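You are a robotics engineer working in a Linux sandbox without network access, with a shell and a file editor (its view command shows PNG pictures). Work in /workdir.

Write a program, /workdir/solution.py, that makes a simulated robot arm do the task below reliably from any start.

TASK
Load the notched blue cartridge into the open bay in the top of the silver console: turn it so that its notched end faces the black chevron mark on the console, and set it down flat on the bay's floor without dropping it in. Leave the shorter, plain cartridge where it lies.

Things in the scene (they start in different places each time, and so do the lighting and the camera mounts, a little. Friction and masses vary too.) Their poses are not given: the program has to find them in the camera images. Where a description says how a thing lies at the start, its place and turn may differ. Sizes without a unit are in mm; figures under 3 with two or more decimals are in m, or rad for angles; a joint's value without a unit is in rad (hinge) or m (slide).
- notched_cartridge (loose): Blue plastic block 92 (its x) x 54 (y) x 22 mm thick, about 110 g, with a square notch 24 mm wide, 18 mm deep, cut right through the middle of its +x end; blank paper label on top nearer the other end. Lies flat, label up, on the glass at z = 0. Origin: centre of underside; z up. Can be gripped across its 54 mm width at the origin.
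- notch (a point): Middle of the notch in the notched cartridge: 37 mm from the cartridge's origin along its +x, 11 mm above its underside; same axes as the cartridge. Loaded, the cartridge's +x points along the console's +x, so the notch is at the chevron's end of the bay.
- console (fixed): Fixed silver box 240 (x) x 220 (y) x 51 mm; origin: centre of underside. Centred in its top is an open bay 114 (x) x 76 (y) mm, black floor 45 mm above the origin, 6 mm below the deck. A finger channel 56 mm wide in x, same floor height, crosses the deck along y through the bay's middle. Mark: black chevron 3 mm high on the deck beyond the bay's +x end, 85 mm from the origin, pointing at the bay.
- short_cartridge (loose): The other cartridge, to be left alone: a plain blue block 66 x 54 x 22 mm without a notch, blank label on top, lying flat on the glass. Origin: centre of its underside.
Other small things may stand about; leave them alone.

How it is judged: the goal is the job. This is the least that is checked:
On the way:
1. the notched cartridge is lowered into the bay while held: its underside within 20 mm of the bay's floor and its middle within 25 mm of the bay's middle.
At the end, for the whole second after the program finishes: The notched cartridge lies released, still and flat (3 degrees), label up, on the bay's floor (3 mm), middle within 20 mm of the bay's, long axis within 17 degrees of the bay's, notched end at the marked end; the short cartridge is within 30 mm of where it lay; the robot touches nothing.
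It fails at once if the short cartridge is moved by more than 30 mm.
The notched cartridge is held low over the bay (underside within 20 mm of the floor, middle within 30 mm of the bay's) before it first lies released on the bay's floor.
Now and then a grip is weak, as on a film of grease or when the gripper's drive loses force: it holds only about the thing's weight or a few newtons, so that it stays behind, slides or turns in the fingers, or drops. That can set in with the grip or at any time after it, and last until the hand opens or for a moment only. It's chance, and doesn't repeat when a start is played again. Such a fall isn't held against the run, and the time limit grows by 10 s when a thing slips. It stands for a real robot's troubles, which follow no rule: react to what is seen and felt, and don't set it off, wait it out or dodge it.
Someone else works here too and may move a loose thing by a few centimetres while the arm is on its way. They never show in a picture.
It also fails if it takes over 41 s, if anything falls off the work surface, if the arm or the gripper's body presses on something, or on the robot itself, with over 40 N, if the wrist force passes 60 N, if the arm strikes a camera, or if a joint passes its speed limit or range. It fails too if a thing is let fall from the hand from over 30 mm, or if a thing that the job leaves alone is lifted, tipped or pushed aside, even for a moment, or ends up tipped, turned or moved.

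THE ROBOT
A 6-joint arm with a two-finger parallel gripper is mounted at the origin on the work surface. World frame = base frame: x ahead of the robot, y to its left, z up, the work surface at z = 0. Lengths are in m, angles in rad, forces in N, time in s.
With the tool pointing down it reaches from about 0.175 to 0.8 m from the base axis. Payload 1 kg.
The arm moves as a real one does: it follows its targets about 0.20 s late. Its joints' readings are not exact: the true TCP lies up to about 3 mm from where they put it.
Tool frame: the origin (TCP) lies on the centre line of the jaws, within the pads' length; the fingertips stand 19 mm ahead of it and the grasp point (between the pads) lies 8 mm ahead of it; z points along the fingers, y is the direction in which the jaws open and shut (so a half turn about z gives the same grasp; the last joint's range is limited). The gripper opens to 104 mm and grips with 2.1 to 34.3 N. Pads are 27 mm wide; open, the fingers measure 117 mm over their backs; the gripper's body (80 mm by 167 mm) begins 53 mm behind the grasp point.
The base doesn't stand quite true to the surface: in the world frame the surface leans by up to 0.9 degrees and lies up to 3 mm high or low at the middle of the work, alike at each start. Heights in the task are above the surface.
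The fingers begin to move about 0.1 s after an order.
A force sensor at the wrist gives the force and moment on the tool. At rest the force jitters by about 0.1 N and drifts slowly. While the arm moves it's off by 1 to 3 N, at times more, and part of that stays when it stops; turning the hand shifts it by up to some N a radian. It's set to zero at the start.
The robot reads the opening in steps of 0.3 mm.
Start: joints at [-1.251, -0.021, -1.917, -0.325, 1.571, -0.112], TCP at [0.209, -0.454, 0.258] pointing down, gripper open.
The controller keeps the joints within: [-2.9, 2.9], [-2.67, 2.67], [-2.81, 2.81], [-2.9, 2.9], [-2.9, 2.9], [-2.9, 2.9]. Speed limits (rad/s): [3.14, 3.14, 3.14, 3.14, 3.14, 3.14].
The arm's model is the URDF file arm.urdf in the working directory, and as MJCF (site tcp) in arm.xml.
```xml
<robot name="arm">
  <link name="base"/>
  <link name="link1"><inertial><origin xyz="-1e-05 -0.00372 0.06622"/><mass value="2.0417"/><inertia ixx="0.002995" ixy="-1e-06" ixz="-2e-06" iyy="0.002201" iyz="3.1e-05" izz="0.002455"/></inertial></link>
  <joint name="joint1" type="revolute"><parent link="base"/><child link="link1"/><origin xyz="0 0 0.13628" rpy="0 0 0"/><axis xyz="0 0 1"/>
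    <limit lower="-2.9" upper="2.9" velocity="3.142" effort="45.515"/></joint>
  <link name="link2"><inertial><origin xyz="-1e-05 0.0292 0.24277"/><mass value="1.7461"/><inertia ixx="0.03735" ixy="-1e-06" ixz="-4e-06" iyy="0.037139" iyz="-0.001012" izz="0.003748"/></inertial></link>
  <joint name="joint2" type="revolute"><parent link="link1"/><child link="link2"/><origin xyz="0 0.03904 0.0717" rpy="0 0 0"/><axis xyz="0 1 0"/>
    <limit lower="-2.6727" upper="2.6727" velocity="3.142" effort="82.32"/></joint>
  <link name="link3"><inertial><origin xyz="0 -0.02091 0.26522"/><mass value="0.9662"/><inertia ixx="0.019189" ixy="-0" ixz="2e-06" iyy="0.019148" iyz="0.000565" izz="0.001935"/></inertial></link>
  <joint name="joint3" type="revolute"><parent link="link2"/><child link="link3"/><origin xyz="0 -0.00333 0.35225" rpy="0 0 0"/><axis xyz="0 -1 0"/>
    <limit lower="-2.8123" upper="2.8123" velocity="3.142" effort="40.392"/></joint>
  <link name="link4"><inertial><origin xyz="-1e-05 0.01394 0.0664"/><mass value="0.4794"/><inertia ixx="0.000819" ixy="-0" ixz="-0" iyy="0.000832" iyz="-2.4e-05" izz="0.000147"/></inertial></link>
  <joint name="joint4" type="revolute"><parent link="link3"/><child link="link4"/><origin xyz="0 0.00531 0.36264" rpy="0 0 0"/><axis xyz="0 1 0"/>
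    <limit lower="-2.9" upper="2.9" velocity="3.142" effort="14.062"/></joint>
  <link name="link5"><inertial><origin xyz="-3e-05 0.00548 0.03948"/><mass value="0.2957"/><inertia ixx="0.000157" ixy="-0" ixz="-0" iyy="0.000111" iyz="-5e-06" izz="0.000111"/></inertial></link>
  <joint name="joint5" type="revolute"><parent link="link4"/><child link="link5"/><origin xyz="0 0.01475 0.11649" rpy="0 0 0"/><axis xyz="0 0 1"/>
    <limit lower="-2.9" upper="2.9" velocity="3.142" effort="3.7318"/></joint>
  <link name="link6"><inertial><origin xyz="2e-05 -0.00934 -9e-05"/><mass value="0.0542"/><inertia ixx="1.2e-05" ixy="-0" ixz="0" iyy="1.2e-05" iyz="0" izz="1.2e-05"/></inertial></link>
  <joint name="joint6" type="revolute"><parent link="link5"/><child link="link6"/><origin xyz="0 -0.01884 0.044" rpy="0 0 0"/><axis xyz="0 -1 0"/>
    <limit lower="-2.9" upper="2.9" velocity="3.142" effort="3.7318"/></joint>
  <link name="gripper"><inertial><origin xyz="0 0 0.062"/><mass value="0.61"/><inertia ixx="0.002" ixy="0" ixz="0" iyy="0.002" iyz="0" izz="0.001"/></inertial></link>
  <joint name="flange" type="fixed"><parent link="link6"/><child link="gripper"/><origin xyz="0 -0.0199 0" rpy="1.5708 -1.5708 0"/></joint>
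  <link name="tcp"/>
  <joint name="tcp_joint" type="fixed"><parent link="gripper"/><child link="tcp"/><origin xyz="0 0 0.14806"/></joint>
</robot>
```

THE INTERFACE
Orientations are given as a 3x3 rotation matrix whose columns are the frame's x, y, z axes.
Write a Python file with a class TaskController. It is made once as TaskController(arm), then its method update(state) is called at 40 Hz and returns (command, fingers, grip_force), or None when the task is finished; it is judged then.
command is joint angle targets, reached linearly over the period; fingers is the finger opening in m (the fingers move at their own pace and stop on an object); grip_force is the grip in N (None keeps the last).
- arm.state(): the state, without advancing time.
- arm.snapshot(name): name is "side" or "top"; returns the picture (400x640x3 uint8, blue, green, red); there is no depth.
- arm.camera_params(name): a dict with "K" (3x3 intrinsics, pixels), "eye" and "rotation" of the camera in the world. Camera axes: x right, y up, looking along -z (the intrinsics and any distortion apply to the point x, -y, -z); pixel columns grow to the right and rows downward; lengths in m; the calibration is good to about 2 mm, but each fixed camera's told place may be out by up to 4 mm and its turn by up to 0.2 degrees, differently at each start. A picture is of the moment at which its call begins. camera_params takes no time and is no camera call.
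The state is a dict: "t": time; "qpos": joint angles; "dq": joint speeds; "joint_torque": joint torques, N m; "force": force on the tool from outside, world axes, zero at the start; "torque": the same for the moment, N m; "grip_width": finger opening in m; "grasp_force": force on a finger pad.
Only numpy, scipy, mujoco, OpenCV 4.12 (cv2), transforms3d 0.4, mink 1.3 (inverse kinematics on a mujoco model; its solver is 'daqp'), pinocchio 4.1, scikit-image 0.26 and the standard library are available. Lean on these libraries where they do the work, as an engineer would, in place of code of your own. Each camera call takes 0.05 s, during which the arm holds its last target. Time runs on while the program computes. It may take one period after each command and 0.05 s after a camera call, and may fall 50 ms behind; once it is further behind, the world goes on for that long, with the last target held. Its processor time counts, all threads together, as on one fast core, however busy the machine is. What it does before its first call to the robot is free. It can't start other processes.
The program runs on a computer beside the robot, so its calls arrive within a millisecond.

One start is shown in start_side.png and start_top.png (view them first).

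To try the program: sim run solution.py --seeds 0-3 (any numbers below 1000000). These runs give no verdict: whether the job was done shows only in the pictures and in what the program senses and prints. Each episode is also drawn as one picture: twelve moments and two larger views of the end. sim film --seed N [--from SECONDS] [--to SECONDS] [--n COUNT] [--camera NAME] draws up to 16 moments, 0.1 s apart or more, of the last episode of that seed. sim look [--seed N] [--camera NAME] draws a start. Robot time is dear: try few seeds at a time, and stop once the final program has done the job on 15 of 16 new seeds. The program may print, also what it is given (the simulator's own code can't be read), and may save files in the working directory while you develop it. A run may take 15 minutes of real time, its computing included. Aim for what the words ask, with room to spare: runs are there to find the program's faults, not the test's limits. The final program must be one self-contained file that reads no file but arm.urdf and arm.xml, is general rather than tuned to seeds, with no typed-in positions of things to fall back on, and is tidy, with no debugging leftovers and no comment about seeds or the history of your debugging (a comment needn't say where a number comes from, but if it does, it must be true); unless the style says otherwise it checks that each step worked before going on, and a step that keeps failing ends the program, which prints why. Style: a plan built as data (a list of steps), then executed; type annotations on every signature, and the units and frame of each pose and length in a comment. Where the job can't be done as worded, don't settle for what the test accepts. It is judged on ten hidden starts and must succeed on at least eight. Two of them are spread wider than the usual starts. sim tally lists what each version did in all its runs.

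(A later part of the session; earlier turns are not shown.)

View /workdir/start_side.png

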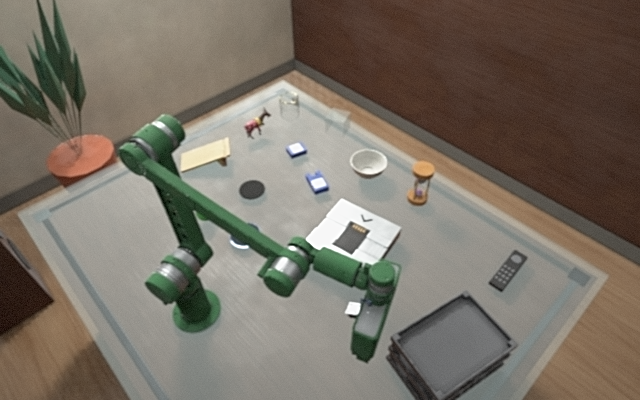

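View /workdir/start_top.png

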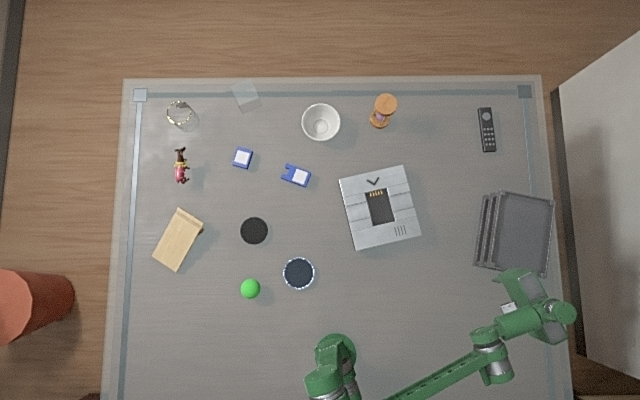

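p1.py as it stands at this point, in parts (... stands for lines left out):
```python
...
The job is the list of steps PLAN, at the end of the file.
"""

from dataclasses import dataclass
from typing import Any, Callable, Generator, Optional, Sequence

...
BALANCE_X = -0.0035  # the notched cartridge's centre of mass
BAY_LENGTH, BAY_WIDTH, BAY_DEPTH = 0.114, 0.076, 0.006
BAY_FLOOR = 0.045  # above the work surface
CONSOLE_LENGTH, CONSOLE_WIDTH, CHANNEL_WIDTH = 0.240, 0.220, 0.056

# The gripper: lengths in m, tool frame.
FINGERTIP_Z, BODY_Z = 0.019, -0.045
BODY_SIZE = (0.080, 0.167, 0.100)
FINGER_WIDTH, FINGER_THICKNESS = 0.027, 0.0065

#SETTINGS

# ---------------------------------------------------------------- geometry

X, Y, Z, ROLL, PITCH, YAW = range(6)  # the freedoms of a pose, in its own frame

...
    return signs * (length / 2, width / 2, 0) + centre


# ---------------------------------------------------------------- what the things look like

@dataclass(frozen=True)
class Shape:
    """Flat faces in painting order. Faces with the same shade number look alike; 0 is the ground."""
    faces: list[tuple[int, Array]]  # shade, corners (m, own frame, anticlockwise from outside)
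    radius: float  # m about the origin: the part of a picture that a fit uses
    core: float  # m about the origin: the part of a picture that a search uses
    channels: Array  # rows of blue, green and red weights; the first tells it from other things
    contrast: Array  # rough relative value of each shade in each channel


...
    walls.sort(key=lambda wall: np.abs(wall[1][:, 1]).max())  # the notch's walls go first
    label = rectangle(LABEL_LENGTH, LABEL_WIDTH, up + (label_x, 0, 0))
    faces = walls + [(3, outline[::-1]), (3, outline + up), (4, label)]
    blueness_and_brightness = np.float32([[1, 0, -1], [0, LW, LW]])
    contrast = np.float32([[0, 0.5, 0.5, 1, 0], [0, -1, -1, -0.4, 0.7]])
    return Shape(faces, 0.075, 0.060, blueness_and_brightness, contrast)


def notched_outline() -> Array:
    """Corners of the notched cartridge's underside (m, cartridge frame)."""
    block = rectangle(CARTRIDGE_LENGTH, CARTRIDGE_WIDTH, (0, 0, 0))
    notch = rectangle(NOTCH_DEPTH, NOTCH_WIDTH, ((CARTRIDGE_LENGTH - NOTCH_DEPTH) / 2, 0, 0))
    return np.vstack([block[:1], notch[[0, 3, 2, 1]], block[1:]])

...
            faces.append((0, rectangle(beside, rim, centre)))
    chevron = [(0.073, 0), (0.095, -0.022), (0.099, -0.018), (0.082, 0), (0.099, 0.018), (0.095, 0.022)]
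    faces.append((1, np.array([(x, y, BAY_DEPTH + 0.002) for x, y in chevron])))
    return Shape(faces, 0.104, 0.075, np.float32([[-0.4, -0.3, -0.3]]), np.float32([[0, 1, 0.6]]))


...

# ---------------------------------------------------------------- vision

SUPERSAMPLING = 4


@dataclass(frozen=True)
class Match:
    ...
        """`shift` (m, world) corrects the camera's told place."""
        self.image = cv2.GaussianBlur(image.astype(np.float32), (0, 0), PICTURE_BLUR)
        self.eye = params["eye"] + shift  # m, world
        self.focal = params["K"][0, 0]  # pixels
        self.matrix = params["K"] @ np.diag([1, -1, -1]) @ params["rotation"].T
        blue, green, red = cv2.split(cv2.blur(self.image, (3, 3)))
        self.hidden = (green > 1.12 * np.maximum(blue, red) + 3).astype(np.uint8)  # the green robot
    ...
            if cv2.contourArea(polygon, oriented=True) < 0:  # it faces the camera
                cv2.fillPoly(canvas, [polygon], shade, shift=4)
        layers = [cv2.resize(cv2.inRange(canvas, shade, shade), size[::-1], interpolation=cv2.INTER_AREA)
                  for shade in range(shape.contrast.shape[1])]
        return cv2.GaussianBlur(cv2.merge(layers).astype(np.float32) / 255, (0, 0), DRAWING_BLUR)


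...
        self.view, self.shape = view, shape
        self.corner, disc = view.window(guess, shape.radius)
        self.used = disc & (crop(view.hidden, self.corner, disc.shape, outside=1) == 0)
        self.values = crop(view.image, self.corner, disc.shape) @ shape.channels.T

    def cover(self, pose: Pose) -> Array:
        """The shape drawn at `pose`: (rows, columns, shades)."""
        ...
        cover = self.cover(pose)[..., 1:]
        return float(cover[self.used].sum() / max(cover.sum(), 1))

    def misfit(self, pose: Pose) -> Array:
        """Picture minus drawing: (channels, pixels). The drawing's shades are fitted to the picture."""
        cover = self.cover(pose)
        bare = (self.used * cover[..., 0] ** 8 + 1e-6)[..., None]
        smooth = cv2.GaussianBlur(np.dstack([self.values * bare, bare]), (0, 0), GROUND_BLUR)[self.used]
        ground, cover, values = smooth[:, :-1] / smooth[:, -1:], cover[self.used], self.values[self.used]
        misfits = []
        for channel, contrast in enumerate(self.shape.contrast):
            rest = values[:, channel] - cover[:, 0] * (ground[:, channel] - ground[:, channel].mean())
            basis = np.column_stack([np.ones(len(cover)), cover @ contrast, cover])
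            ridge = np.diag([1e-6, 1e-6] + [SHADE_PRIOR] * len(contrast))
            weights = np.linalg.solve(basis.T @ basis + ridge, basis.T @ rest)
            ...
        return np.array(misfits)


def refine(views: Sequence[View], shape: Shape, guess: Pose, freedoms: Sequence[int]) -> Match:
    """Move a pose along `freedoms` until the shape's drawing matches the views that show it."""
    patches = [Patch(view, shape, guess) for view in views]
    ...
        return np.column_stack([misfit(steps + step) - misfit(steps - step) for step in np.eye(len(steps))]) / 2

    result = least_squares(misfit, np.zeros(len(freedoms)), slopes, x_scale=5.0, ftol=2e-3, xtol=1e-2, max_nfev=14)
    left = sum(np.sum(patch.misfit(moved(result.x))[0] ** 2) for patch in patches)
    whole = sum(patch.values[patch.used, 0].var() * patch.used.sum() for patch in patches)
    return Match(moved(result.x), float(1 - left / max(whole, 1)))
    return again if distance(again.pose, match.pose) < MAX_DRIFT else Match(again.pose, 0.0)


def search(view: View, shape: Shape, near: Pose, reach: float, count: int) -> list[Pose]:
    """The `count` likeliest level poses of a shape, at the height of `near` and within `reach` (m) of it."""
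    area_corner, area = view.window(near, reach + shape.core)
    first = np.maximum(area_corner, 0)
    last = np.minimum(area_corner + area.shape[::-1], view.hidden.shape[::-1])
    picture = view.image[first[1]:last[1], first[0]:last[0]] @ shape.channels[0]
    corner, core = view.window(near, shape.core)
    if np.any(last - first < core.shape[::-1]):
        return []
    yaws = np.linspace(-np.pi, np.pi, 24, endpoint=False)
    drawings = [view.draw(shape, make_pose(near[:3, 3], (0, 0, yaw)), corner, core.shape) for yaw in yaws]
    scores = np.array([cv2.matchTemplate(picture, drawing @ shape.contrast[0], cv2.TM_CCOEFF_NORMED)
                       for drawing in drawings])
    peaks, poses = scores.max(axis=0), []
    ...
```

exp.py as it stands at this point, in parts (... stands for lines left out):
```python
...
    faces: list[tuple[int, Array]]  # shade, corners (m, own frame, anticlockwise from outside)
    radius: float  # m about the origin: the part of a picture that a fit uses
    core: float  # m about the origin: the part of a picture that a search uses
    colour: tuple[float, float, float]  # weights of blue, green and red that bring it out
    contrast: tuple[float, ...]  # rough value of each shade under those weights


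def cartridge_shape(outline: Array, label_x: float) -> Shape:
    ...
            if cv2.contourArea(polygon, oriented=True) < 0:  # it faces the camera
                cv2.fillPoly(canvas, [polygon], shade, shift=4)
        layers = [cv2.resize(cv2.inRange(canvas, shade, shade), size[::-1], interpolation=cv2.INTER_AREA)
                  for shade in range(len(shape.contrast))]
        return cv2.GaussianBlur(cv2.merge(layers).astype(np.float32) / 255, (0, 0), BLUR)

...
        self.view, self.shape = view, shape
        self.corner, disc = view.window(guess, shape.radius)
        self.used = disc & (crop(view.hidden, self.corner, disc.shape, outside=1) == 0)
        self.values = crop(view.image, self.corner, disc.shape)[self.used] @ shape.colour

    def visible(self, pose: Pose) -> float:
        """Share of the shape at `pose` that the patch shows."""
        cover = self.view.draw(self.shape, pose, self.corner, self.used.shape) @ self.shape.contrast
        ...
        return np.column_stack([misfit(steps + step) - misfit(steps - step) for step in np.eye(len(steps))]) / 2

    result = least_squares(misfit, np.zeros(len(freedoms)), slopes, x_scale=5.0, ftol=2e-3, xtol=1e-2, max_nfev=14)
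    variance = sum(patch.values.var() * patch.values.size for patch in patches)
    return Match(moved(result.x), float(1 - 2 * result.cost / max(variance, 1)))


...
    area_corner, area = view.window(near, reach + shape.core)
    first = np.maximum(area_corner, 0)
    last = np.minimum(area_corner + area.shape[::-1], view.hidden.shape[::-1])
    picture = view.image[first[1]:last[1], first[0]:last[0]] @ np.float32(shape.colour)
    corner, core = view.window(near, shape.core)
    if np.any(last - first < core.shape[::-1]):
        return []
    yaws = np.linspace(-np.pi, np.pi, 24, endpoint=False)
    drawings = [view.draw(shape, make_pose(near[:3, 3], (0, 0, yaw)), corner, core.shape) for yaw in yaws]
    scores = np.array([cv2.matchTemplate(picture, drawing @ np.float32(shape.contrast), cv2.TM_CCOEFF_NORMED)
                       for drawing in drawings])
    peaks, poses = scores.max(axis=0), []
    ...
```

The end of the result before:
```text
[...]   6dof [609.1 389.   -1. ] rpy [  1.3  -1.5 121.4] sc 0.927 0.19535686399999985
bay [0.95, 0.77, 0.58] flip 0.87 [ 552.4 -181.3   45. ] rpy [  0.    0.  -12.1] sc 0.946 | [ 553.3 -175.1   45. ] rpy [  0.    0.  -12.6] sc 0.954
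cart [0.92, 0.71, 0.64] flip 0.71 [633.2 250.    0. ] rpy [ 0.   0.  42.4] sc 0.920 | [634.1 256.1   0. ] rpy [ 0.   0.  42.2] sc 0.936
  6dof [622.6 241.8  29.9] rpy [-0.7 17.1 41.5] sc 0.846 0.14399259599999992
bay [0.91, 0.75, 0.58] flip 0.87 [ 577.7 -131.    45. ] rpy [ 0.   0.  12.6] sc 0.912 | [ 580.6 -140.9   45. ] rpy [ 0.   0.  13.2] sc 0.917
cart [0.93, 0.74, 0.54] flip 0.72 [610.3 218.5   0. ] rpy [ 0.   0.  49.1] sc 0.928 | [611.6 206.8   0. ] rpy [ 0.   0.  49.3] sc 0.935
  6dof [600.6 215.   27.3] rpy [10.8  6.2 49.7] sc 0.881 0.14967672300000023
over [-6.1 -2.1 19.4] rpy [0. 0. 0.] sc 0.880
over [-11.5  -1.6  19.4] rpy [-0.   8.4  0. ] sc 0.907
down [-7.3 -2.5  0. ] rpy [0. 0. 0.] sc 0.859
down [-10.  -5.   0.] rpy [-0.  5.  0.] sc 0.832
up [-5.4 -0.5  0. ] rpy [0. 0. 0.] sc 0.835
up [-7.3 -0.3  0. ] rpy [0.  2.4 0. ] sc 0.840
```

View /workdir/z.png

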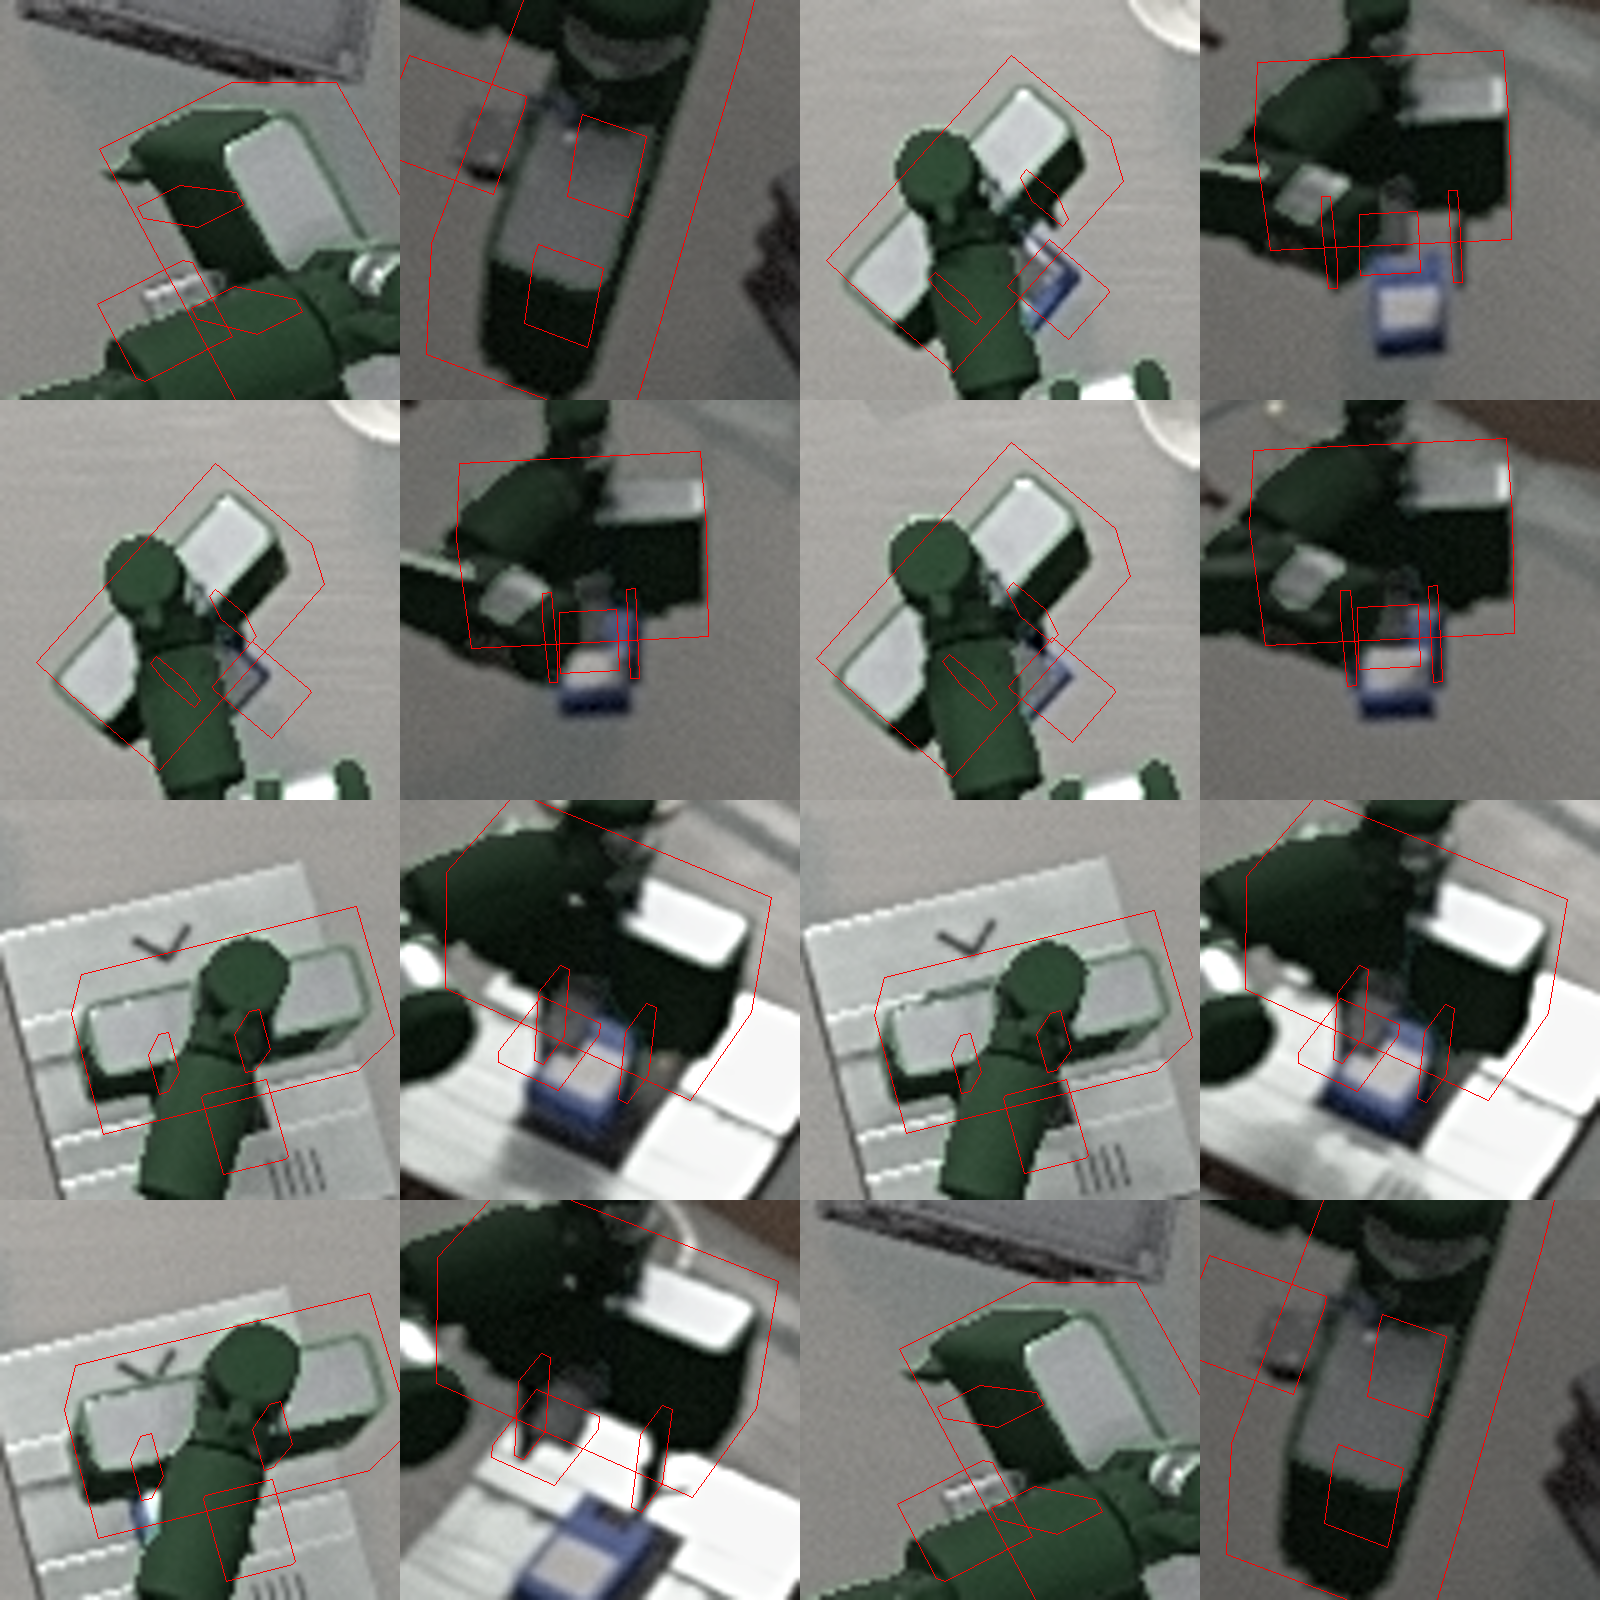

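```bash
cd /workdir; python3 - <<'E'
s=open('p1.py').read()
a=s.index('    def misfit(self');b=s.index('def refine(')
s=s[:a]+'''    def misfit(self, pose: Pose) -> Array:
        """Picture minus drawing. The shades are fitted, with a pull towards their expected contrast."""
        cover = self.cover(pose)[self.used]
        basis = np.column_stack([cover @ self.shape.contrast, self.lighting, cover])
        ridge = np.diag([1e-6] * 4 + [SHADE_PRIOR] * cover.shape[1])
        weights = np.linalg.solve(basis.T @ basis + ridge, basis.T @ self.values)
        return self.values - (basis @ weights if weights[0] > MIN_CONTRAST else self.values.mean())


'''+s[b:]
s=s.replace('''disc.shape) @ shape.channels.T
''','''disc.shape)[self.used] @ shape.colour
        self.lighting = np.column_stack([np.ones(len(self.values)), *np.nonzero(self.used)])
''')
s=s.replace('''    channels: Array  # rows of blue, green and red weights; the first tells it from other things
    contrast: Array  # rough relative value of each shade in each channel''','''    colour: tuple[float, float, float]  # weights of blue, green and red that bring it out
    contrast: tuple[float, ...]  # rough relative value of each shade under those weights
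    blur: float  # pixels: how soft its edges look under those weights''')
a=s.index('    blueness_and');b=s.index('\n\n\ndef notched_outline')
s=s[:a]+"    return Shape(faces, radius=0.075, core=0.060, colour=(1, 0, -1), contrast=(0, 0.5, 0.5, 1, 0), blur=1.3)"+s[b:]
s=s.replace("Shape(faces, 0.104, 0.075, np.float32([[-0.4, -0.3, -0.3]]), np.float32([[0, 1, 0.6]]))","Shape(faces, radius=0.104, core=0.075, colour=(-0.4, -0.3, -0.3), contrast=(0, 1, 0.6), blur=0.9)")
s=s.replace("range(shape.contrast.shape[1])","range(len(shape.contrast))").replace("shape.channels[0]","np.float32(shape.colour)").replace("shape.contrast[0]","np.float32(shape.contrast)").replace(".ravel()","").replace("DRAWING_BLUR","shape.blur")
a=s.index('    left = sum');b=s.index('\n\n\ndef fit(')
s=s[:a]+'''    variance = sum(patch.values.var() * patch.values.size for patch in patches)
    return Match(moved(result.x), float(1 - (2 * result.cost + 1) / (variance + 1)))'''+s[b:]
s=s.replace('''

# ---------------------------------------------------------------- what''','''

def box(size: Sequence[float], centre: Sequence[float]) -> Array:
    """Corners (m) of an upright box of `size` (m) in the frame of `centre`."""
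    return np.vstack([rectangle(*size[:2], centre) + (0, 0, side * size[2] / 2) for side in (-1, 1)])


def limit_tilt(pose: Pose, limit: float) -> Pose:
    """The pose turned about its origin so that its z axis leans by at most `limit` (rad)."""
    lean = tilt(pose)
    if lean <= limit:
        return pose
    axis = np.cross((0, 0, 1), pose[2, :3])
    return pose @ make_pose(turn=axis / np.linalg.norm(axis) * (lean - limit))


# ---------------------------------------------------------------- what''')
a=s.index('FINGERTIP_Z, BODY_Z');b=s.index('\n# ---------------------------------------------------------------- geometry')
s=s[:a]+'''FINGERTIP_Z = 0.019
FINGER_WIDTH, FINGER_THICKNESS, FINGER_LENGTH = 0.027, 0.0065, 0.064
HAND_BOXES = (((0.046, 0.155, 0.085), (0, 0, -0.092)),  # size and centre of the visible body
              ((0.042, 0.036, 0.014), (-0.040, 0, -0.066)))  # and of the bracket on its side

# Handling. Heights and gaps (m) are along world z, or along the fingers where these lean.
GRIP_FORCE, EASED_FORCE, CONTACT_FORCE, BUMP_FORCE = 30.0, 5.0, 3.0, 15.0  # N
OPENINGS = (0.084, 0.076)  # m, before gripping, in order of preference
GRIP_OFFSETS = (0.0, -0.013, 0.013, -0.025, 0.025)  # m along the cartridge's x from its centre of mass
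RELEASE_OPENING = 0.068  # m
WIDTH_TOLERANCE = 0.005  # m, between the opening and the cartridge's width
FINGER_MARGIN = 0.008  # m of free room wanted beside a finger
TIP_CLEARANCE = 0.004  # fingertips above the cartridge's underside
LOOK_GAPS = (0.050, 0.120)  # fingertips above the cartridge's underside for the last look at it
TOUCH_GAP = 0.030  # fingertips above the cartridge's underside where feeling for contact begins
ALIGN_GAP, LOWER_GAP = 0.040, 0.018  # cartridge above the bay's floor to look, and to begin feeling
HEIGHT_TOLERANCE = 0.013  # between a felt height and the expected one
CARRY_HEIGHT = 0.100  # world z of the carried cartridge's underside
TRAVEL_HEIGHT = 0.220  # world z of the empty hand's TCP
CLEAR_RADIUS, CLEAR_TURN = 0.26, 0.8  # m from the base axis and rad about it: out of the cameras' way
MAX_HAND_TILT = 0.42  # rad from vertical; keeps the wrist above the console
LEVEL_TOLERANCE = 0.17  # rad; the cameras cannot tell a smaller lean from level
STILL_DISTANCE, STILL_ANGLE = 0.007, 0.14  # m and rad between two sightings of an unmoved thing
CENTRED_DISTANCE = 0.006  # m along the bay's x and y, before letting go
LOADED_ANGLE = 0.17  # rad between the x axes of the loaded cartridge and the bay

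# Motion.
PERIOD = 0.025  # s
TRAVEL_SPEED, CARRY_SPEED, TOUCH_SPEED = 0.50, 0.35, 0.02  # m/s, mean speed of the TCP
JOINT_SPEED = 1.1  # rad/s, mean; the peak is 1.875 times the mean
ACCELERATION = 2.0  # m/s^2, peak
OVERLAP = 0.35  # share of the shorter of two legs of a move during which both run

# Vision.
SUPERSAMPLING = 4
PICTURE_BLUR = 0.7  # pixels
SHADE_PRIOR = 3.0  # weight of a shade's expected contrast, in pixels of evidence
MIN_CONTRAST = 12.0  # grey levels
MIN_VISIBLE = 0.3  # share of a thing that a view has to show
FAIR_SCORE, GOOD_SCORE = 0.80, 0.89  # see Match
MAX_DRIFT = 0.008  # m that a fit may still move in its second pass
MAX_CAMERA_GAP = 0.030  # m between the two cameras' places for one thing

'''+s[b:]
s=s.replace("SUPERSAMPLING = 4\n\n\n@data","@data")
s=s.replace('''        self.focal = params["K"][0, 0]  # pixels\n''','').replace("CONSOLE_LENGTH, CONSOLE_WIDTH, CHANNEL_WIDTH = 0.240, 0.220, 0.056","CHANNEL_WIDTH = 0.056")
s=s.replace("from dataclasses","from collections import Counter\nfrom dataclasses")
s+='''
def is_notched(view: View, match: Match) -> bool:
    """Whether the notched cartridge explains a match better than the short one does."""
    return match.score > fit([view], SHORT, match.pose @ make_pose((LABEL_X, 0, 0))).score


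def resting_pose(top: View, side: View, sighting: Pose) -> Match:
    """Height and lean, from both views, of a cartridge sighted from the top; it may rest on anything."""
    pixel = top.project(sighting[:3, 3])
    guesses = [make_pose(top.locate(pixel, height), (0, 0, heading(sighting)))
               for height in (0, CARTRIDGE_HEIGHT / 2, CARTRIDGE_HEIGHT, BAY_FLOOR, BAY_FLOOR + BAY_DEPTH)]
    level = best([fit([top, side], NOTCHED, guess) for guess in guesses])
    if level.score > GOOD_SCORE:
        return level
    leaning = fit([top, side], NOTCHED, level.pose, (X, Y, Z, ROLL, PITCH, YAW))
    return best([level, leaning]) if tilt(leaning.pose) > LEVEL_TOLERANCE else level


def choose_grip(top: View, cartridge: Pose) -> tuple[float, float]:
    """The opening (m) and the place (m along the cartridge's x) that keep the fingers off its neighbours."""
    choices = [(opening, BALANCE_X + offset) for offset in GRIP_OFFSETS for opening in OPENINGS]
    if cartridge[2, 3] > CARTRIDGE_HEIGHT:
        return choices[0]
    corner, disc = top.window(cartridge, 1.5 * CARTRIDGE_LENGTH)
    colours = crop(top.image, corner, disc.shape)
    ground = np.median(colours[disc], axis=0)
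    foreign = np.abs(colours - ground).max(axis=2) > 0.3 * ground.mean()
    foreign &= top.draw(NOTCHED, cartridge, corner, disc.shape)[..., 0] > 0.9

    def obstruction(choice: tuple[float, float]) -> int:
        opening, place = choice
        room = rectangle(FINGER_WIDTH + 2 * FINGER_MARGIN, opening + 2 * (FINGER_THICKNESS + FINGER_MARGIN),
                         (place, 0, CARTRIDGE_HEIGHT / 2))
        polygon = np.round(top.project(transform(cartridge, room)) - corner).astype(np.int32)
        return int(np.sum(cv2.fillConvexPoly(np.zeros(disc.shape, np.uint8), polygon, 1) & foreign)) // 3

    return min(choices, key=obstruction)


class Cameras:
    """Both cameras. The top one is the reference; the side one is shifted to agree with it."""

    def __init__(self, robot: "Robot") -> None:
        self.robot = robot
        self.anchors: dict[str, tuple[Pose, Array]] = {}  # a thing's pose and the shift (m, world) there

    def view(self, name: str, shift: Array = np.zeros(3)) -> View:
        """A new picture with the hand masked out, from a camera shifted by `shift` (m, world)."""
        arm = self.robot.arm
        state = arm.state()
        view = View(arm.snapshot(name), arm.camera_params(name), shift)
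        finger_y = (state["grip_width"] + FINGER_THICKNESS) / 2  # m, tool frame
        fingers = [((FINGER_WIDTH, FINGER_THICKNESS, FINGER_LENGTH), (0, y, FINGERTIP_Z - FINGER_LENGTH / 2))
                   for y in (-finger_y, finger_y)]
        tool = self.robot.forward(state["qpos"])
        for size, centre in (*HAND_BOXES, *fingers):
            view.hide(transform(tool, box(size, centre)) + shift / 2)  # either camera may be the one in error
        return view

    def side(self, near: Pose) -> View:
        """A new side view that agrees with the top camera about things near a pose."""
        if not self.anchors:
            return self.view("side")
        poses, shifts = zip(*self.anchors.values())
        weights = [1 / (distance(pose, near) ** 2 + 1e-4) for pose in poses]
        return self.view("side", np.average(shifts, axis=0, weights=weights))

    def anchor(self, name: str, shape: Shape, pose: Pose) -> None:
        """Measure the side camera's shift on a thing that the top camera has placed, if it is in view."""
        view = self.view("side")
        match = fit([view], shape, refine([view], shape, pose, (X, Y)).pose, (X, Y))
        if match.score > FAIR_SCORE and distance(match.pose, pose) < MAX_CAMERA_GAP:
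            self.anchors[name] = pose, (pose - match.pose)[:3, 3]


# ---------------------------------------------------------------- motion

class StepFailed(Exception):
    """A step's check did not hold."""


class Dropped(StepFailed):
    """The cartridge has left the fingers."""


def bearing(pose: Pose) -> float:
    """Angle (rad) of a world pose's origin about the base axis."""
    return float(np.arctan2(pose[1, 3], pose[0, 3]))


class Robot:
    """Kinematics and motions. A motion is a generator of one command per period."""

    def __init__(self, arm: Any) -> None:
        self.arm = arm
        self.configuration = mink.Configuration(mujoco.MjModel.from_xml_path("arm.xml"))
        self.task = mink.FrameTask("tcp", "site", position_cost=1.0, orientation_cost=0.3)
        self.joint_limits = self.configuration.model.jnt_range[:, 1] - 0.05  # rad, either way from zero
        self.state: dict[str, Any] = arm.state()
        self.target = np.array(self.state["qpos"])  # rad
        self.opening = OPENINGS[0]  # m
        self.grip_force = GRIP_FORCE  # N

    def forward(self, joints: Array) -> Pose:
        """The tool's pose at these joint angles (rad)."""
        self.configuration.update(joints)
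        return self.configuration.get_transform_frame_to_world("tcp", "site").as_matrix()

    def tool(self) -> Pose:
        """The tool's pose now."""
        return self.forward(self.state["qpos"])

    def rough_joints(self, goal: Pose) -> Array:
        """The present targets (rad) with base and last joint turned towards a downward tool pose."""
        now, joints = self.forward(self.target), self.target.copy()
        swing = bearing(goal) - bearing(now)
        joints[0] += swing
        joints[5] = (joints[5] + swing - heading(goal) + heading(now) + np.pi) % (2 * np.pi) - np.pi
        return joints

    def inverse(self, goal: Pose, near: Array) -> Array:
        """Joint angles (rad), close to `near`, that put the tool at `goal`."""
        self.configuration.update(np.clip(near, -self.joint_limits, self.joint_limits))
        self.task.set_target(mink.SE3.from_matrix(goal))
        for _ in range(40):
            step = mink.solve_ik(self.configuration, [self.task], 1.0, "daqp", damping=1e-5)
            self.configuration.integrate_inplace(step, 0.4 / max(np.abs(step).max(), 0.4))
            reached = np.linalg.norm(self.task.compute_error(self.configuration)) < 1e-4
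            if reached and np.all(np.abs(self.configuration.q) < self.joint_limits):
                return self.configuration.q
        raise StepFailed(f"the arm cannot reach {np.round(goal[:3, 3], 3)}")

    def straight_leg(self, start: Array, goal: Pose, speed: float) -> tuple[CubicSpline, float]:
        """Joint path (rad, over 0..1) from `start` that takes the TCP straight to `goal`, and its time (s)."""
        end, origin = self.inverse(goal, self.rough_joints(goal)), self.forward(start)
        shares, knots = np.linspace(0, 1, 6), [start]
        for share in shares[1:-1]:
            between = start + share * (end - start)
            pose = self.forward(between)
            pose[:3, 3] = (origin + share * (goal - origin))[:3, 3]
            knots.append(self.inverse(pose, between))
        path, length = CubicSpline(shares, knots + [end]), distance(origin, goal)
        joint_time = np.abs(path(shares, 1)).max() / JOINT_SPEED
        return path, max(length / speed, np.sqrt(5.8 * length / ACCELERATION), joint_time, 0.3)

    def command(self) -> Command:
        """The present targets as a command."""
        return self.target, self.opening, self.grip_force

    def wait(self, duration: float, until: Optional[Callable[[], bool]] = None) -> Motion:
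        """Hold the targets for `duration` (s), or until the condition is met."""
        for _ in range(round(duration / PERIOD)):
            yield self.command()
            if until and until():
                return

    def settle(self) -> Motion:
        """Let the lagging arm come within 1.5 mm of its target."""
        goal = self.forward(self.target)
        yield from self.wait(0.6, lambda: distance(self.tool(), goal) < 0.0015)

    def move(self, goals: Sequence[Pose], speed: float = TRAVEL_SPEED) -> Motion:
        """Take the tool through `goals` at `speed` (m/s): minimum-jerk straight legs with rounded corners."""
        start, legs = self.target, []
        joints, end_time, last_duration = start, 0.0, 0.0
        for goal in goals:
            path, duration = self.straight_leg(joints, goal, speed)
            begin = end_time - OVERLAP * min(duration, last_duration)
            legs.append((path, begin, duration))
            joints, end_time, last_duration = path(1), begin + duration, duration
        times = np.arange(PERIOD, end_time + PERIOD, PERIOD)
        targets = np.tile(start, (len(times), 1))
        for path, begin, duration in legs:
            phase = np.clip((times - begin) / duration, 0, 1)
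            targets += path(phase ** 3 * (10 - 15 * phase + 6 * phase ** 2)) - path(0)
        unloaded = self.state["force"][2]
        for target in targets:
            self.target = target
            yield self.command()
            if self.state["force"][2] - unloaded > BUMP_FORCE:
                self.target = np.array(self.state["qpos"])
                raise StepFailed("the hand bumped into something")
        yield from self.settle()

    def tare(self) -> Generator[Command, None, Array]:
        """The mean force reading (N, world) over a few periods at rest."""
        readings = []
        for _ in range(4):
            yield self.command()
            readings.append(self.state["force"])
        return np.mean(readings, axis=0)

    def touch(self, direction: Array, reach: float, unloaded: Array) -> Motion:
        """Creep up to `reach` (m) along a world direction until the force departs from `unloaded` (N)."""
        start = self.forward(self.target)
        for travel in np.arange(0, reach, TOUCH_SPEED * PERIOD):
            self.target = self.inverse(make_pose(travel * direction) @ start, self.target)
            yield self.command()
            if (unloaded - self.state["force"]) @ direction > CONTACT_FORCE:
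                reached = (self.tool() - start)[:3, 3] @ direction
                self.target = self.inverse(make_pose(reached * direction) @ start, self.target)
                return
        raise StepFailed("nothing was felt where a surface should be")

    def holds_cartridge(self) -> bool:
        """Whether the fingers stand as far apart as the cartridge is wide."""
        return abs(self.state["grip_width"] - CARTRIDGE_WIDTH) < WIDTH_TOLERANCE


# ---------------------------------------------------------------- the steps

class Job:
    """What is known of the scene, and the actions from which the plan is built."""

    def __init__(self, robot: Robot) -> None:
        self.robot = robot
        self.cameras = Cameras(robot)
        self.bay: Optional[Pose] = None
        self.cartridge: Optional[Pose] = None  # where it was last seen lying
        self.grip: Optional[Pose] = None  # the tool in the cartridge's frame
        self.surface_z: Optional[float] = None  # m, world z at which the fingers felt the work surface
        self.handled = False  # once handled, the cartridge need not lie flat on the work surface

    def above_cartridge(self, gap: float) -> Pose:
        """The tool astride the lying cartridge, fingertips `gap` (m) above its underside."""
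        return self.cartridge @ self.grip @ make_pose((0, 0, TIP_CLEARANCE - gap))

    def above_bay(self, gap: float) -> Pose:
        """The tool holding the cartridge centred, `gap` (m) above the bay's floor."""
        return self.bay @ make_pose((0, 0, self.surface_z + gap)) @ self.grip

    def held_offset(self, gap: float, freedoms: Sequence[int]) -> Optional[Pose]:
        """The held cartridge relative to where it belongs, `gap` (m) above the bay's floor; None if unseen."""
        if not self.cameras.anchors:
            return None
        expected = self.bay @ make_pose((0, 0, gap))
        views = [self.cameras.side(self.bay)]
        match = fit(views, NOTCHED, refine(views, NOTCHED, expected, (X, Y)).pose, (X, Y))
        if PITCH in freedoms:
            pitches = (0.0,) if match.score > GOOD_SCORE else (0.0, -0.5, 0.5)  # rad
            turned = best([fit(views, NOTCHED, match.pose @ make_pose(turn=(0, pitch, 0)), freedoms)
                           for pitch in pitches])
            if tilt(turned.pose) > LEVEL_TOLERANCE:
                match = best([match, turned])
        return relative(expected, match.pose) if match.score > FAIR_SCORE else None

    def find_console(self) -> None:
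        """Find the bay, and which of its ends has the chevron."""
        top = self.cameras.view("top")
        match = best([fit([top], BAY, pose @ make_pose(turn=(0, 0, turn)))
                      for pose in search(top, BAY, BAY_FLOOR) for turn in (0, np.pi)])
        if match.score < FAIR_SCORE:
            raise StepFailed("the console's bay is not in view")
        self.bay = match.pose

    def find_cartridge(self) -> None:
        """Find the notched cartridge and choose how to grip it."""
        top = self.cameras.view("top")
        matches = [fit([top], NOTCHED, pose) for pose in search(top, NOTCHED, 0.0)]
        match = best([match for match in matches if is_notched(top, match)])
        if self.handled and match.score > 0:
            match = resting_pose(top, self.cameras.side(match.pose), match.pose)
        if match.score < FAIR_SCORE:
            raise StepFailed("the notched cartridge is not in view with its label up")
        if not self.handled:
            self.cameras.anchor("cartridge", NOTCHED, match.pose)
        self.cartridge = match.pose
        self.robot.opening, place = choose_grip(top, self.cartridge)
        pads = limit_tilt(self.cartridge @ make_pose((place, 0, TIP_CLEARANCE + FINGERTIP_Z)), MAX_HAND_TILT)
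        grips = [relative(self.cartridge, pads @ make_pose(turn=turn)) for turn in ((np.pi, 0, 0), (0, np.pi, 0))]
        self.grip = min(grips, key=lambda grip: max(abs(self.robot.rough_joints(pose @ grip)[5])
                                                    for pose in (self.cartridge, self.bay)))

    def approach(self) -> Motion:
        """Bring the open hand over the cartridge, which leaves the side camera a clear view of the bay."""
        hover, now = self.above_cartridge(LOOK_GAPS[0]), self.robot.tool()
        yield from self.robot.move([at_height(hover, max(now[2, 3], TRAVEL_HEIGHT)), hover])
        if not self.handled:
            self.cameras.anchor("bay", BAY, self.bay)

    def look_again(self) -> Motion:
        """Check that nobody has moved the cartridge, from higher up if the hand hides it."""
        for gap in LOOK_GAPS:
            if gap != LOOK_GAPS[0]:
                yield from self.robot.move([self.above_cartridge(gap)])
            side = self.cameras.side(self.cartridge)
            if Patch(side, NOTCHED, self.cartridge).visible(self.cartridge) > 0.5:
                match = fit([side], NOTCHED, self.cartridge)
                if (match.score < FAIR_SCORE or distance(match.pose, self.cartridge) > STILL_DISTANCE
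                        or abs(heading(relative(self.cartridge, match.pose))) > STILL_ANGLE):
                    raise StepFailed("the cartridge is no longer where it was seen")
                return

    def reach_down(self) -> Motion:
        """Feel for the surface beside the cartridge, then raise the fingertips just clear of it."""
        robot, expected = self.robot, self.above_cartridge(0.0)
        yield from robot.move([self.above_cartridge(TOUCH_GAP)])
        unloaded = yield from robot.tare()
        yield from robot.touch(expected[:3, 2], TOUCH_GAP + HEIGHT_TOLERANCE, unloaded)
        early = -relative(expected, robot.tool())[2, 3]  # m along the fingers
        if early > HEIGHT_TOLERANCE:
            raise StepFailed("a finger came down on something")
        if not self.handled:
            self.surface_z = early
        robot.target = robot.inverse(self.above_cartridge(early + TIP_CLEARANCE), robot.target)
        yield from robot.settle()

    def close(self) -> Motion:
        """Grip the cartridge across its width."""
        robot = self.robot
        robot.opening, robot.grip_force, self.handled = 0.0, GRIP_FORCE, True
        yield from robot.wait(1.0, lambda: robot.state["grasp_force"] > GRIP_FORCE / 2)
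        yield from robot.wait(0.15)
        if not robot.holds_cartridge():
            raise StepFailed(f"the fingers stopped {robot.state['grip_width'] * 1000:.0f} mm apart")

    def carry(self) -> Motion:
        """Lift the cartridge, turn its notch to the chevron and bring it over the bay."""
        now, goal = self.robot.tool(), self.above_bay(ALIGN_GAP)
        height = goal[2, 3] if distance(now, goal) < BAY_LENGTH else CARRY_HEIGHT + self.grip[2, 3]  # m, world z
        yield from self.robot.move([at_height(now, height), at_height(goal, height), goal], CARRY_SPEED)

    def align(self) -> Motion:
        """See how the cartridge really hangs over the bay, then centre and level it just above the deck."""
        offset = self.held_offset(ALIGN_GAP, (X, Y, PITCH))
        if offset is not None:
            flip = make_pose(turn=(np.pi, 0, 0))
            self.grip = limit_tilt(relative(offset, self.grip) @ flip, MAX_HAND_TILT) @ flip
        yield from self.robot.move([self.above_bay(LOWER_GAP)], CARRY_SPEED)

    def lower(self) -> Motion:
        """Lower the cartridge until it is borne, and check that it is well inside the bay."""
        robot, down = self.robot, np.array([0.0, 0.0, -1.0])
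        unloaded = yield from robot.tare()
        yield from robot.touch(down, LOWER_GAP + 2 * HEIGHT_TOLERANCE, unloaded)
        robot.grip_force = EASED_FORCE  # lets a cartridge that touched end first turn flat
        yield from robot.wait(0.3)
        yield from robot.touch(down, 2 * HEIGHT_TOLERANCE, unloaded)
        offset = self.held_offset(0.0, (X, Y))
        if offset is not None and np.abs(offset[:2, 3]).max() > CENTRED_DISTANCE:
            self.grip = relative(offset, self.grip)
            raise StepFailed("the cartridge came down off the bay's middle")

    def recentre(self) -> Motion:
        """Lift the cartridge off the console again and move it over the bay's middle."""
        self.robot.grip_force = GRIP_FORCE
        goal = self.above_bay(LOWER_GAP)
        yield from self.robot.move([make_pose((0, 0, LOWER_GAP)) @ self.robot.tool(), goal], CARRY_SPEED)

    def release(self) -> Motion:
        """Open the fingers a little, within the finger channel."""
        robot = self.robot
        robot.opening = RELEASE_OPENING
        yield from robot.wait(1.0, lambda: robot.state["grip_width"] > RELEASE_OPENING - 0.002)
        if robot.holds_cartridge():
            robot.grip_force = GRIP_FORCE
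            raise StepFailed("the fingers did not open")

    def stand_back(self) -> Motion:
        """Raise the empty hand and draw it out of both cameras' way."""
        now = self.robot.forward(self.robot.target)
        angle = min(bearing(now) + CLEAR_TURN, np.pi / 2)
        clear = make_pose((CLEAR_RADIUS * np.cos(angle), CLEAR_RADIUS * np.sin(angle), TRAVEL_HEIGHT), (0, 0, angle))
        yield from self.robot.move([at_height(now, TRAVEL_HEIGHT), clear @ make_pose(turn=(np.pi, 0, 0))])

    def inspect(self) -> None:
        """Check that the cartridge lies wholly inside the bay, notch towards the chevron."""
        match = fit([self.cameras.view("top")], NOTCHED, self.bay)
        lying = relative(self.bay, match.pose)  # bay frame
        corners = transform(lying, notched_outline())[:, :2]  # m, bay frame
        inside = np.all(np.abs(corners) < (BAY_LENGTH / 2, BAY_WIDTH / 2))
        if match.score < FAIR_SCORE or not inside or abs(heading(lying)) > LOADED_ANGLE:
            raise StepFailed("the cartridge does not lie properly in the bay")
        print(f"Loaded: {lying[0, 3] * 1000:+.1f} mm along, {lying[1, 3] * 1000:+.1f} mm across and "
              f"{np.degrees(heading(lying)):+.1f} degrees from the bay's middle.")


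# ---------------------------------------------------------------- the plan

Action = Callable[[Job], Optional[Motion]]


@dataclass(frozen=True)
class Step:
    """An action that raises StepFailed if it did not work, and what to do then."""

    action: Action
    resume: Action  # the step at which the plan goes on after a failure
    recovery: Optional[Action] = None  # done before that
    holding: bool = False  # the cartridge has to stay in the fingers throughout


PLAN = [
    Step(Job.find_console, resume=Job.find_console, recovery=Job.stand_back),
    Step(Job.find_cartridge, resume=Job.find_cartridge, recovery=Job.stand_back),
    Step(Job.approach, resume=Job.find_cartridge, recovery=Job.stand_back),
    Step(Job.look_again, resume=Job.find_cartridge, recovery=Job.stand_back),
    Step(Job.reach_down, resume=Job.find_cartridge, recovery=Job.stand_back),
    Step(Job.close, resume=Job.find_cartridge, recovery=Job.let_go),
    Step(Job.carry, resume=Job.carry, holding=True),
    Step(Job.align, resume=Job.carry, holding=True),
    Step(Job.lower, resume=Job.lower, recovery=Job.recentre, holding=True),
    Step(Job.release, resume=Job.release),
    Step(Job.stand_back, resume=Job.stand_back),
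    Step(Job.inspect, resume=Job.find_cartridge),
]
AFTER_DROP = Step(Job.stand_back, resume=Job.find_cartridge)
MAX_FAILURES = 4  # of any one step


def steps_from(plan: list[Step], action: Action) -> list[Step]:
    """The rest of the plan, beginning with the step that does `action`."""
    return plan[[step.action for step in plan].index(action):]


def execute(plan: list[Step], job: Job) -> Motion:
    """Run the steps in turn, going back after a failure; a step that keeps failing ends the run."""
    pending, failures = list(plan), Counter()
    while pending:
        step = pending.pop(0)
        try:
            for command in step.action(job) or ():
                yield command
                if step.holding and job.robot.state["grip_width"] < CARTRIDGE_WIDTH - WIDTH_TOLERANCE:
                    raise Dropped("the cartridge slipped out of the fingers")
        except StepFailed as failure:
            name = step.action.__name__
            failures[name] += 1
            print(f"{job.robot.state['t']:.1f} s: step {name} failed: {failure}.")
            if failures[name] >= MAX_FAILURES:
                print(f"Giving up: step {name} has failed {MAX_FAILURES} times.")
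                return
            if isinstance(failure, Dropped):
                pending = [AFTER_DROP] + steps_from(plan, AFTER_DROP.resume)
            else:
                recovery = [Step(step.recovery, step.resume, holding=step.holding)] if step.recovery else []
                pending = recovery + steps_from(plan, step.resume)


class TaskController:
    """Feeds the robot's state to the running plan and returns its commands."""

    def __init__(self, arm: Any) -> None:
        cv2.setNumThreads(1)
        self.robot = Robot(arm)
        self.commands = execute(PLAN, Job(self.robot))

    def update(self, state: dict[str, Any]) -> Optional[Command]:
        """The next command, or None when the plan has ended."""
        self.robot.state = state
        return next(self.commands, None)
'''
s=s.replace('''    def inspect(self)''','''    def let_go(self) -> Motion:
        """Undo a bad grip on the still lying cartridge and stand back."""
        self.robot.opening = max(OPENINGS[-1], self.robot.state["grip_width"] + 2 * WIDTH_TOLERANCE)
        yield from self.robot.wait(0.5)
        yield from self.stand_back()

    def inspect(self)''')
a=s.index('def search(');b=s.index('def best(')
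s=s[:a]+'''def search(view: View, shape: Shape, height: float) -> list[Pose]:
    """The few likeliest level poses of a shape at world z = `height` (m), over the whole view."""
    picture = view.image @ np.float32(shape.colour)
    middle = np.array(picture.shape[::-1]) / 2  # pixels
    place = view.locate(middle, height)  # m, world
    corner, core = view.window(make_pose(place), shape.core)
    yaws = np.linspace(-np.pi, np.pi, 24, endpoint=False)
    drawings = [view.draw(shape, make_pose(place, (0, 0, yaw)), corner, core.shape) for yaw in yaws]
    scores = np.array([cv2.matchTemplate(picture, drawing @ np.float32(shape.contrast), cv2.TM_CCOEFF_NORMED)
                       for drawing in drawings])
    peaks, poses = scores.max(axis=0), []
    for _ in range(CANDIDATES):
        column, row = cv2.minMaxLoc(peaks)[3]
        position = view.locate(middle - corner + (column, row), height)  # m, world
        poses.append(make_pose(position, (0, 0, yaws[scores[:, row, column].argmax()])))
        cv2.circle(peaks, (column, row), min(core.shape) // 3, -1, cv2.FILLED)
    return poses


'''+s[b:]
s=s.replace("SUPERSAMPLING = 4\n","SUPERSAMPLING = 4\nCANDIDATES = 3  # places that a search offers for fitting\n")
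# contact is optional when the cartridge rests on something narrower than the fingers' span
s=s.replace('unloaded: Array) -> Motion:','unloaded: Array) -> Generator[Command, None, bool]:').replace('"""Creep up to `reach` (m) along a world direction until the force departs from `unloaded` (N)."""','"""Creep up to `reach` (m) along a world direction; true if a force above `unloaded` (N) stops it."""')
s=s.replace('''                return
        raise StepFailed("nothing was felt where a surface should be")''','''                return True
        return False''')
s=s.replace('''        yield from robot.touch(expected[:3, 2], TOUCH_GAP + HEIGHT_TOLERANCE, unloaded)
        early = -relative(expected, robot.tool())[2, 3]  # m along the fingers
''','''        touched = yield from robot.touch(expected[:3, 2], TOUCH_GAP + HEIGHT_TOLERANCE, unloaded)
        # A cartridge that has fallen onto something may have nothing beside it to feel.
        early = -relative(expected, robot.tool())[2, 3] if touched else 0.0  # m along the fingers
''')
s=s.replace('''        yield from robot.touch(down, LOWER_GAP + 2 * HEIGHT_TOLERANCE, unloaded)
''','''        if not (yield from robot.touch(down, LOWER_GAP + 2 * HEIGHT_TOLERANCE, unloaded)):
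            raise StepFailed("the bay's floor was not felt")
''')
open('solution.py','w').write(s)
E
cat > hook.py <<'E'

# ---- development logging
import pickle as _p, time as _t
_L=dict(pics=[],log=[]); _cur=['']
_v=Cameras.view
class _Arm:
    def __init__(s,a): s.a=a; s.state=a.state; s.camera_params=a.camera_params
    def snapshot(s,n):
        st=s.a.state(); im=s.a.snapshot(n); _L['pics'].append((n,im,s.a.camera_params(n),st)); return im
_ho=Job.held_offset
def _h(s,gap,fr):
    o=_ho(s,gap,fr); _L.setdefault('held',[]).append((len(_L['pics'])-1,gap))
    print(f" t={s.robot.state['t']:.1f} held",gap,None if o is None else (np.round(o[:3,3]*1e3,1),round(np.degrees(tilt(o)))),'dz',round((s.robot.tool()-s.above_bay(gap))[2,3]*1e3,1),'surf',round(s.surface_z*1e3,1)); return o
Job.held_offset=_h
_cg=choose_grip
def choose_grip(t,c):
    r=_cg(t,c); print(' cart',np.round(c[:3,3]*1e3),round(np.degrees(heading(c))),'tilt',round(np.degrees(tilt(c))),r); return r
class TaskController(TaskController):
    def __init__(s,arm):
        cv2.setNumThreads(1); s.robot=Robot(_Arm(arm)); s.job=Job(s.robot); s.commands=execute(PLAN,s.job)
    def tamper(s,c,st): return c
    def update(s,st):
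        c=super().update(st); _L['log'].append((st,c))
        if c is None:
            _L.update(bay=s.job.bay,anchors=s.job.cameras.anchors); f=f'data/r{_t.time_ns()//1000%10**10}.pkl'; _p.dump(_L,open(f,'wb'))
            print(' ',f,'bay',np.round(s.job.bay[:2,3]*1e3),{k:np.round(v[1][:2]*1e3,1).tolist() for k,v in s.job.cameras.anchors.items()})
            return c
        return s.tamper(c,st)
E
cat solution.py hook.py > dev.py; sim run dev.py --seeds 0-3
```

```text
seed 0: ran (16.62 s, 0.5 s of it while the program computed)
  peaks (forces smoothed over 0.04 s; joint_speed as a share of its limit): {'wrist_N': 8.0, 'joint_speed': 0.49}
  printed:
     cart [610. 389.   0.] 121 tilt 0 (0.084, -0.0035)
     t=10.8 held 0.04 (array([ 5.5, -0.2,  0. ]), 0) dz 1.3 surf 2.6
     t=12.9 held 0.0 (array([-1.7, -0.4,  0. ]), 0) dz 0.4 surf 2.6
    Loaded: -2.4 mm along, +1.5 mm across and -0.9 degrees from the bay's middle.
      data/r8394927505.pkl bay [ 527. -253.] {'cartridge': [8.1, 3.9], 'bay': [6.4, 1.0]}
seed 1: ran (14.69 s, 0.57 s of it while the program computed)
  peaks (forces smoothed over 0.04 s; joint_speed as a share of its limit): {'wrist_N': 11.19, 'joint_speed': 0.52}
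  printed:
     cart [610. 218.   0.] 48 tilt 0 (0.084, -0.0035)
     t=8.7 held 0.04 (array([-3.2,  4.6,  0. ]), 0) dz 1.1 surf 2.7
     t=11.0 held 0.0 (array([ 0., -0.,  0.]), 0) dz -0.0 surf 2.7
    Loaded: +0.4 mm along, +2.3 mm across and -0.9 degrees from the bay's middle.
      data/r8392971165.pkl bay [ 578. -131.] {'cartridge': [-0.8, 12.0], 'bay': [-3.0, 9.5]}
seed 2: ran (20.93 s, 0.76 s of it while the program computed)
  peaks (forces smoothed over 0.04 s; joint_speed as a share of its limit): {'wrist_N': 10.34, 'joint_speed': 0.49}; upsets: ['notched_cartridge was moved 19 mm at 3.2 s']
  printed:
     cart [634. 250.   0.] 43 tilt 0 (0.084, -0.0035)
    4.0 s: step look_again failed: the cartridge is no longer where it was seen.
     cart [650. 241.   0.] 43 tilt 0 (0.084, -0.0035)
     t=15.1 held 0.04 (array([3.1, 0.7, 0. ]), 0) dz 1.3 surf 2.3
     t=17.3 held 0.0 (array([-0.5, -0.6,  0. ]), 0) dz 0.4 surf 2.3
    Loaded: -1.3 mm along, -0.5 mm across and -0.1 degrees from the bay's middle.
      data/r8398076655.pkl bay [ 552. -181.] {'cartridge': [-0.2, -5.9], 'bay': [-0.8, -5.9]}
seed 3: ran (20.84 s, 0.72 s of it while the program computed)
  peaks (forces smoothed over 0.04 s; joint_speed as a share of its limit): {'wrist_N': 9.09, 'joint_speed': 0.48}; upsets: ['notched_cartridge was moved 25 mm at 2.2 s']
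  printed:
     cart [649. 177.   0.] 59 tilt 0 (0.084, -0.0035)
    3.8 s: step look_again failed: the cartridge is no longer where it was seen.
     cart [636. 198.   0.] 59 tilt 0 (0.084, -0.0035)
     t=14.7 held 0.04 (array([ 2.9, -2.5,  0. ]), 0) dz 1.0 surf 2.4
     t=16.9 held 0.0 (array([ 0.1, -0.6,  0. ]), 0) dz 0.5 surf 2.4
    Loaded: -0.8 mm along, -0.7 mm across and -1.4 degrees from the bay's middle.
      data/r8397683561.pkl bay [ 563. -343.] {'cartridge': [3.2, 2.9], 'bay': [0.7, -1.6]}
seed 0 drawn, picture: /workdir/pics/film_9_0.png
seed 1 drawn, picture: /workdir/pics/film_9_1.png
seed 2 drawn, picture: /workdir/pics/film_9_2.png
seed 3 drawn, picture: /workdir/pics/film_9_3.png
4 run
```

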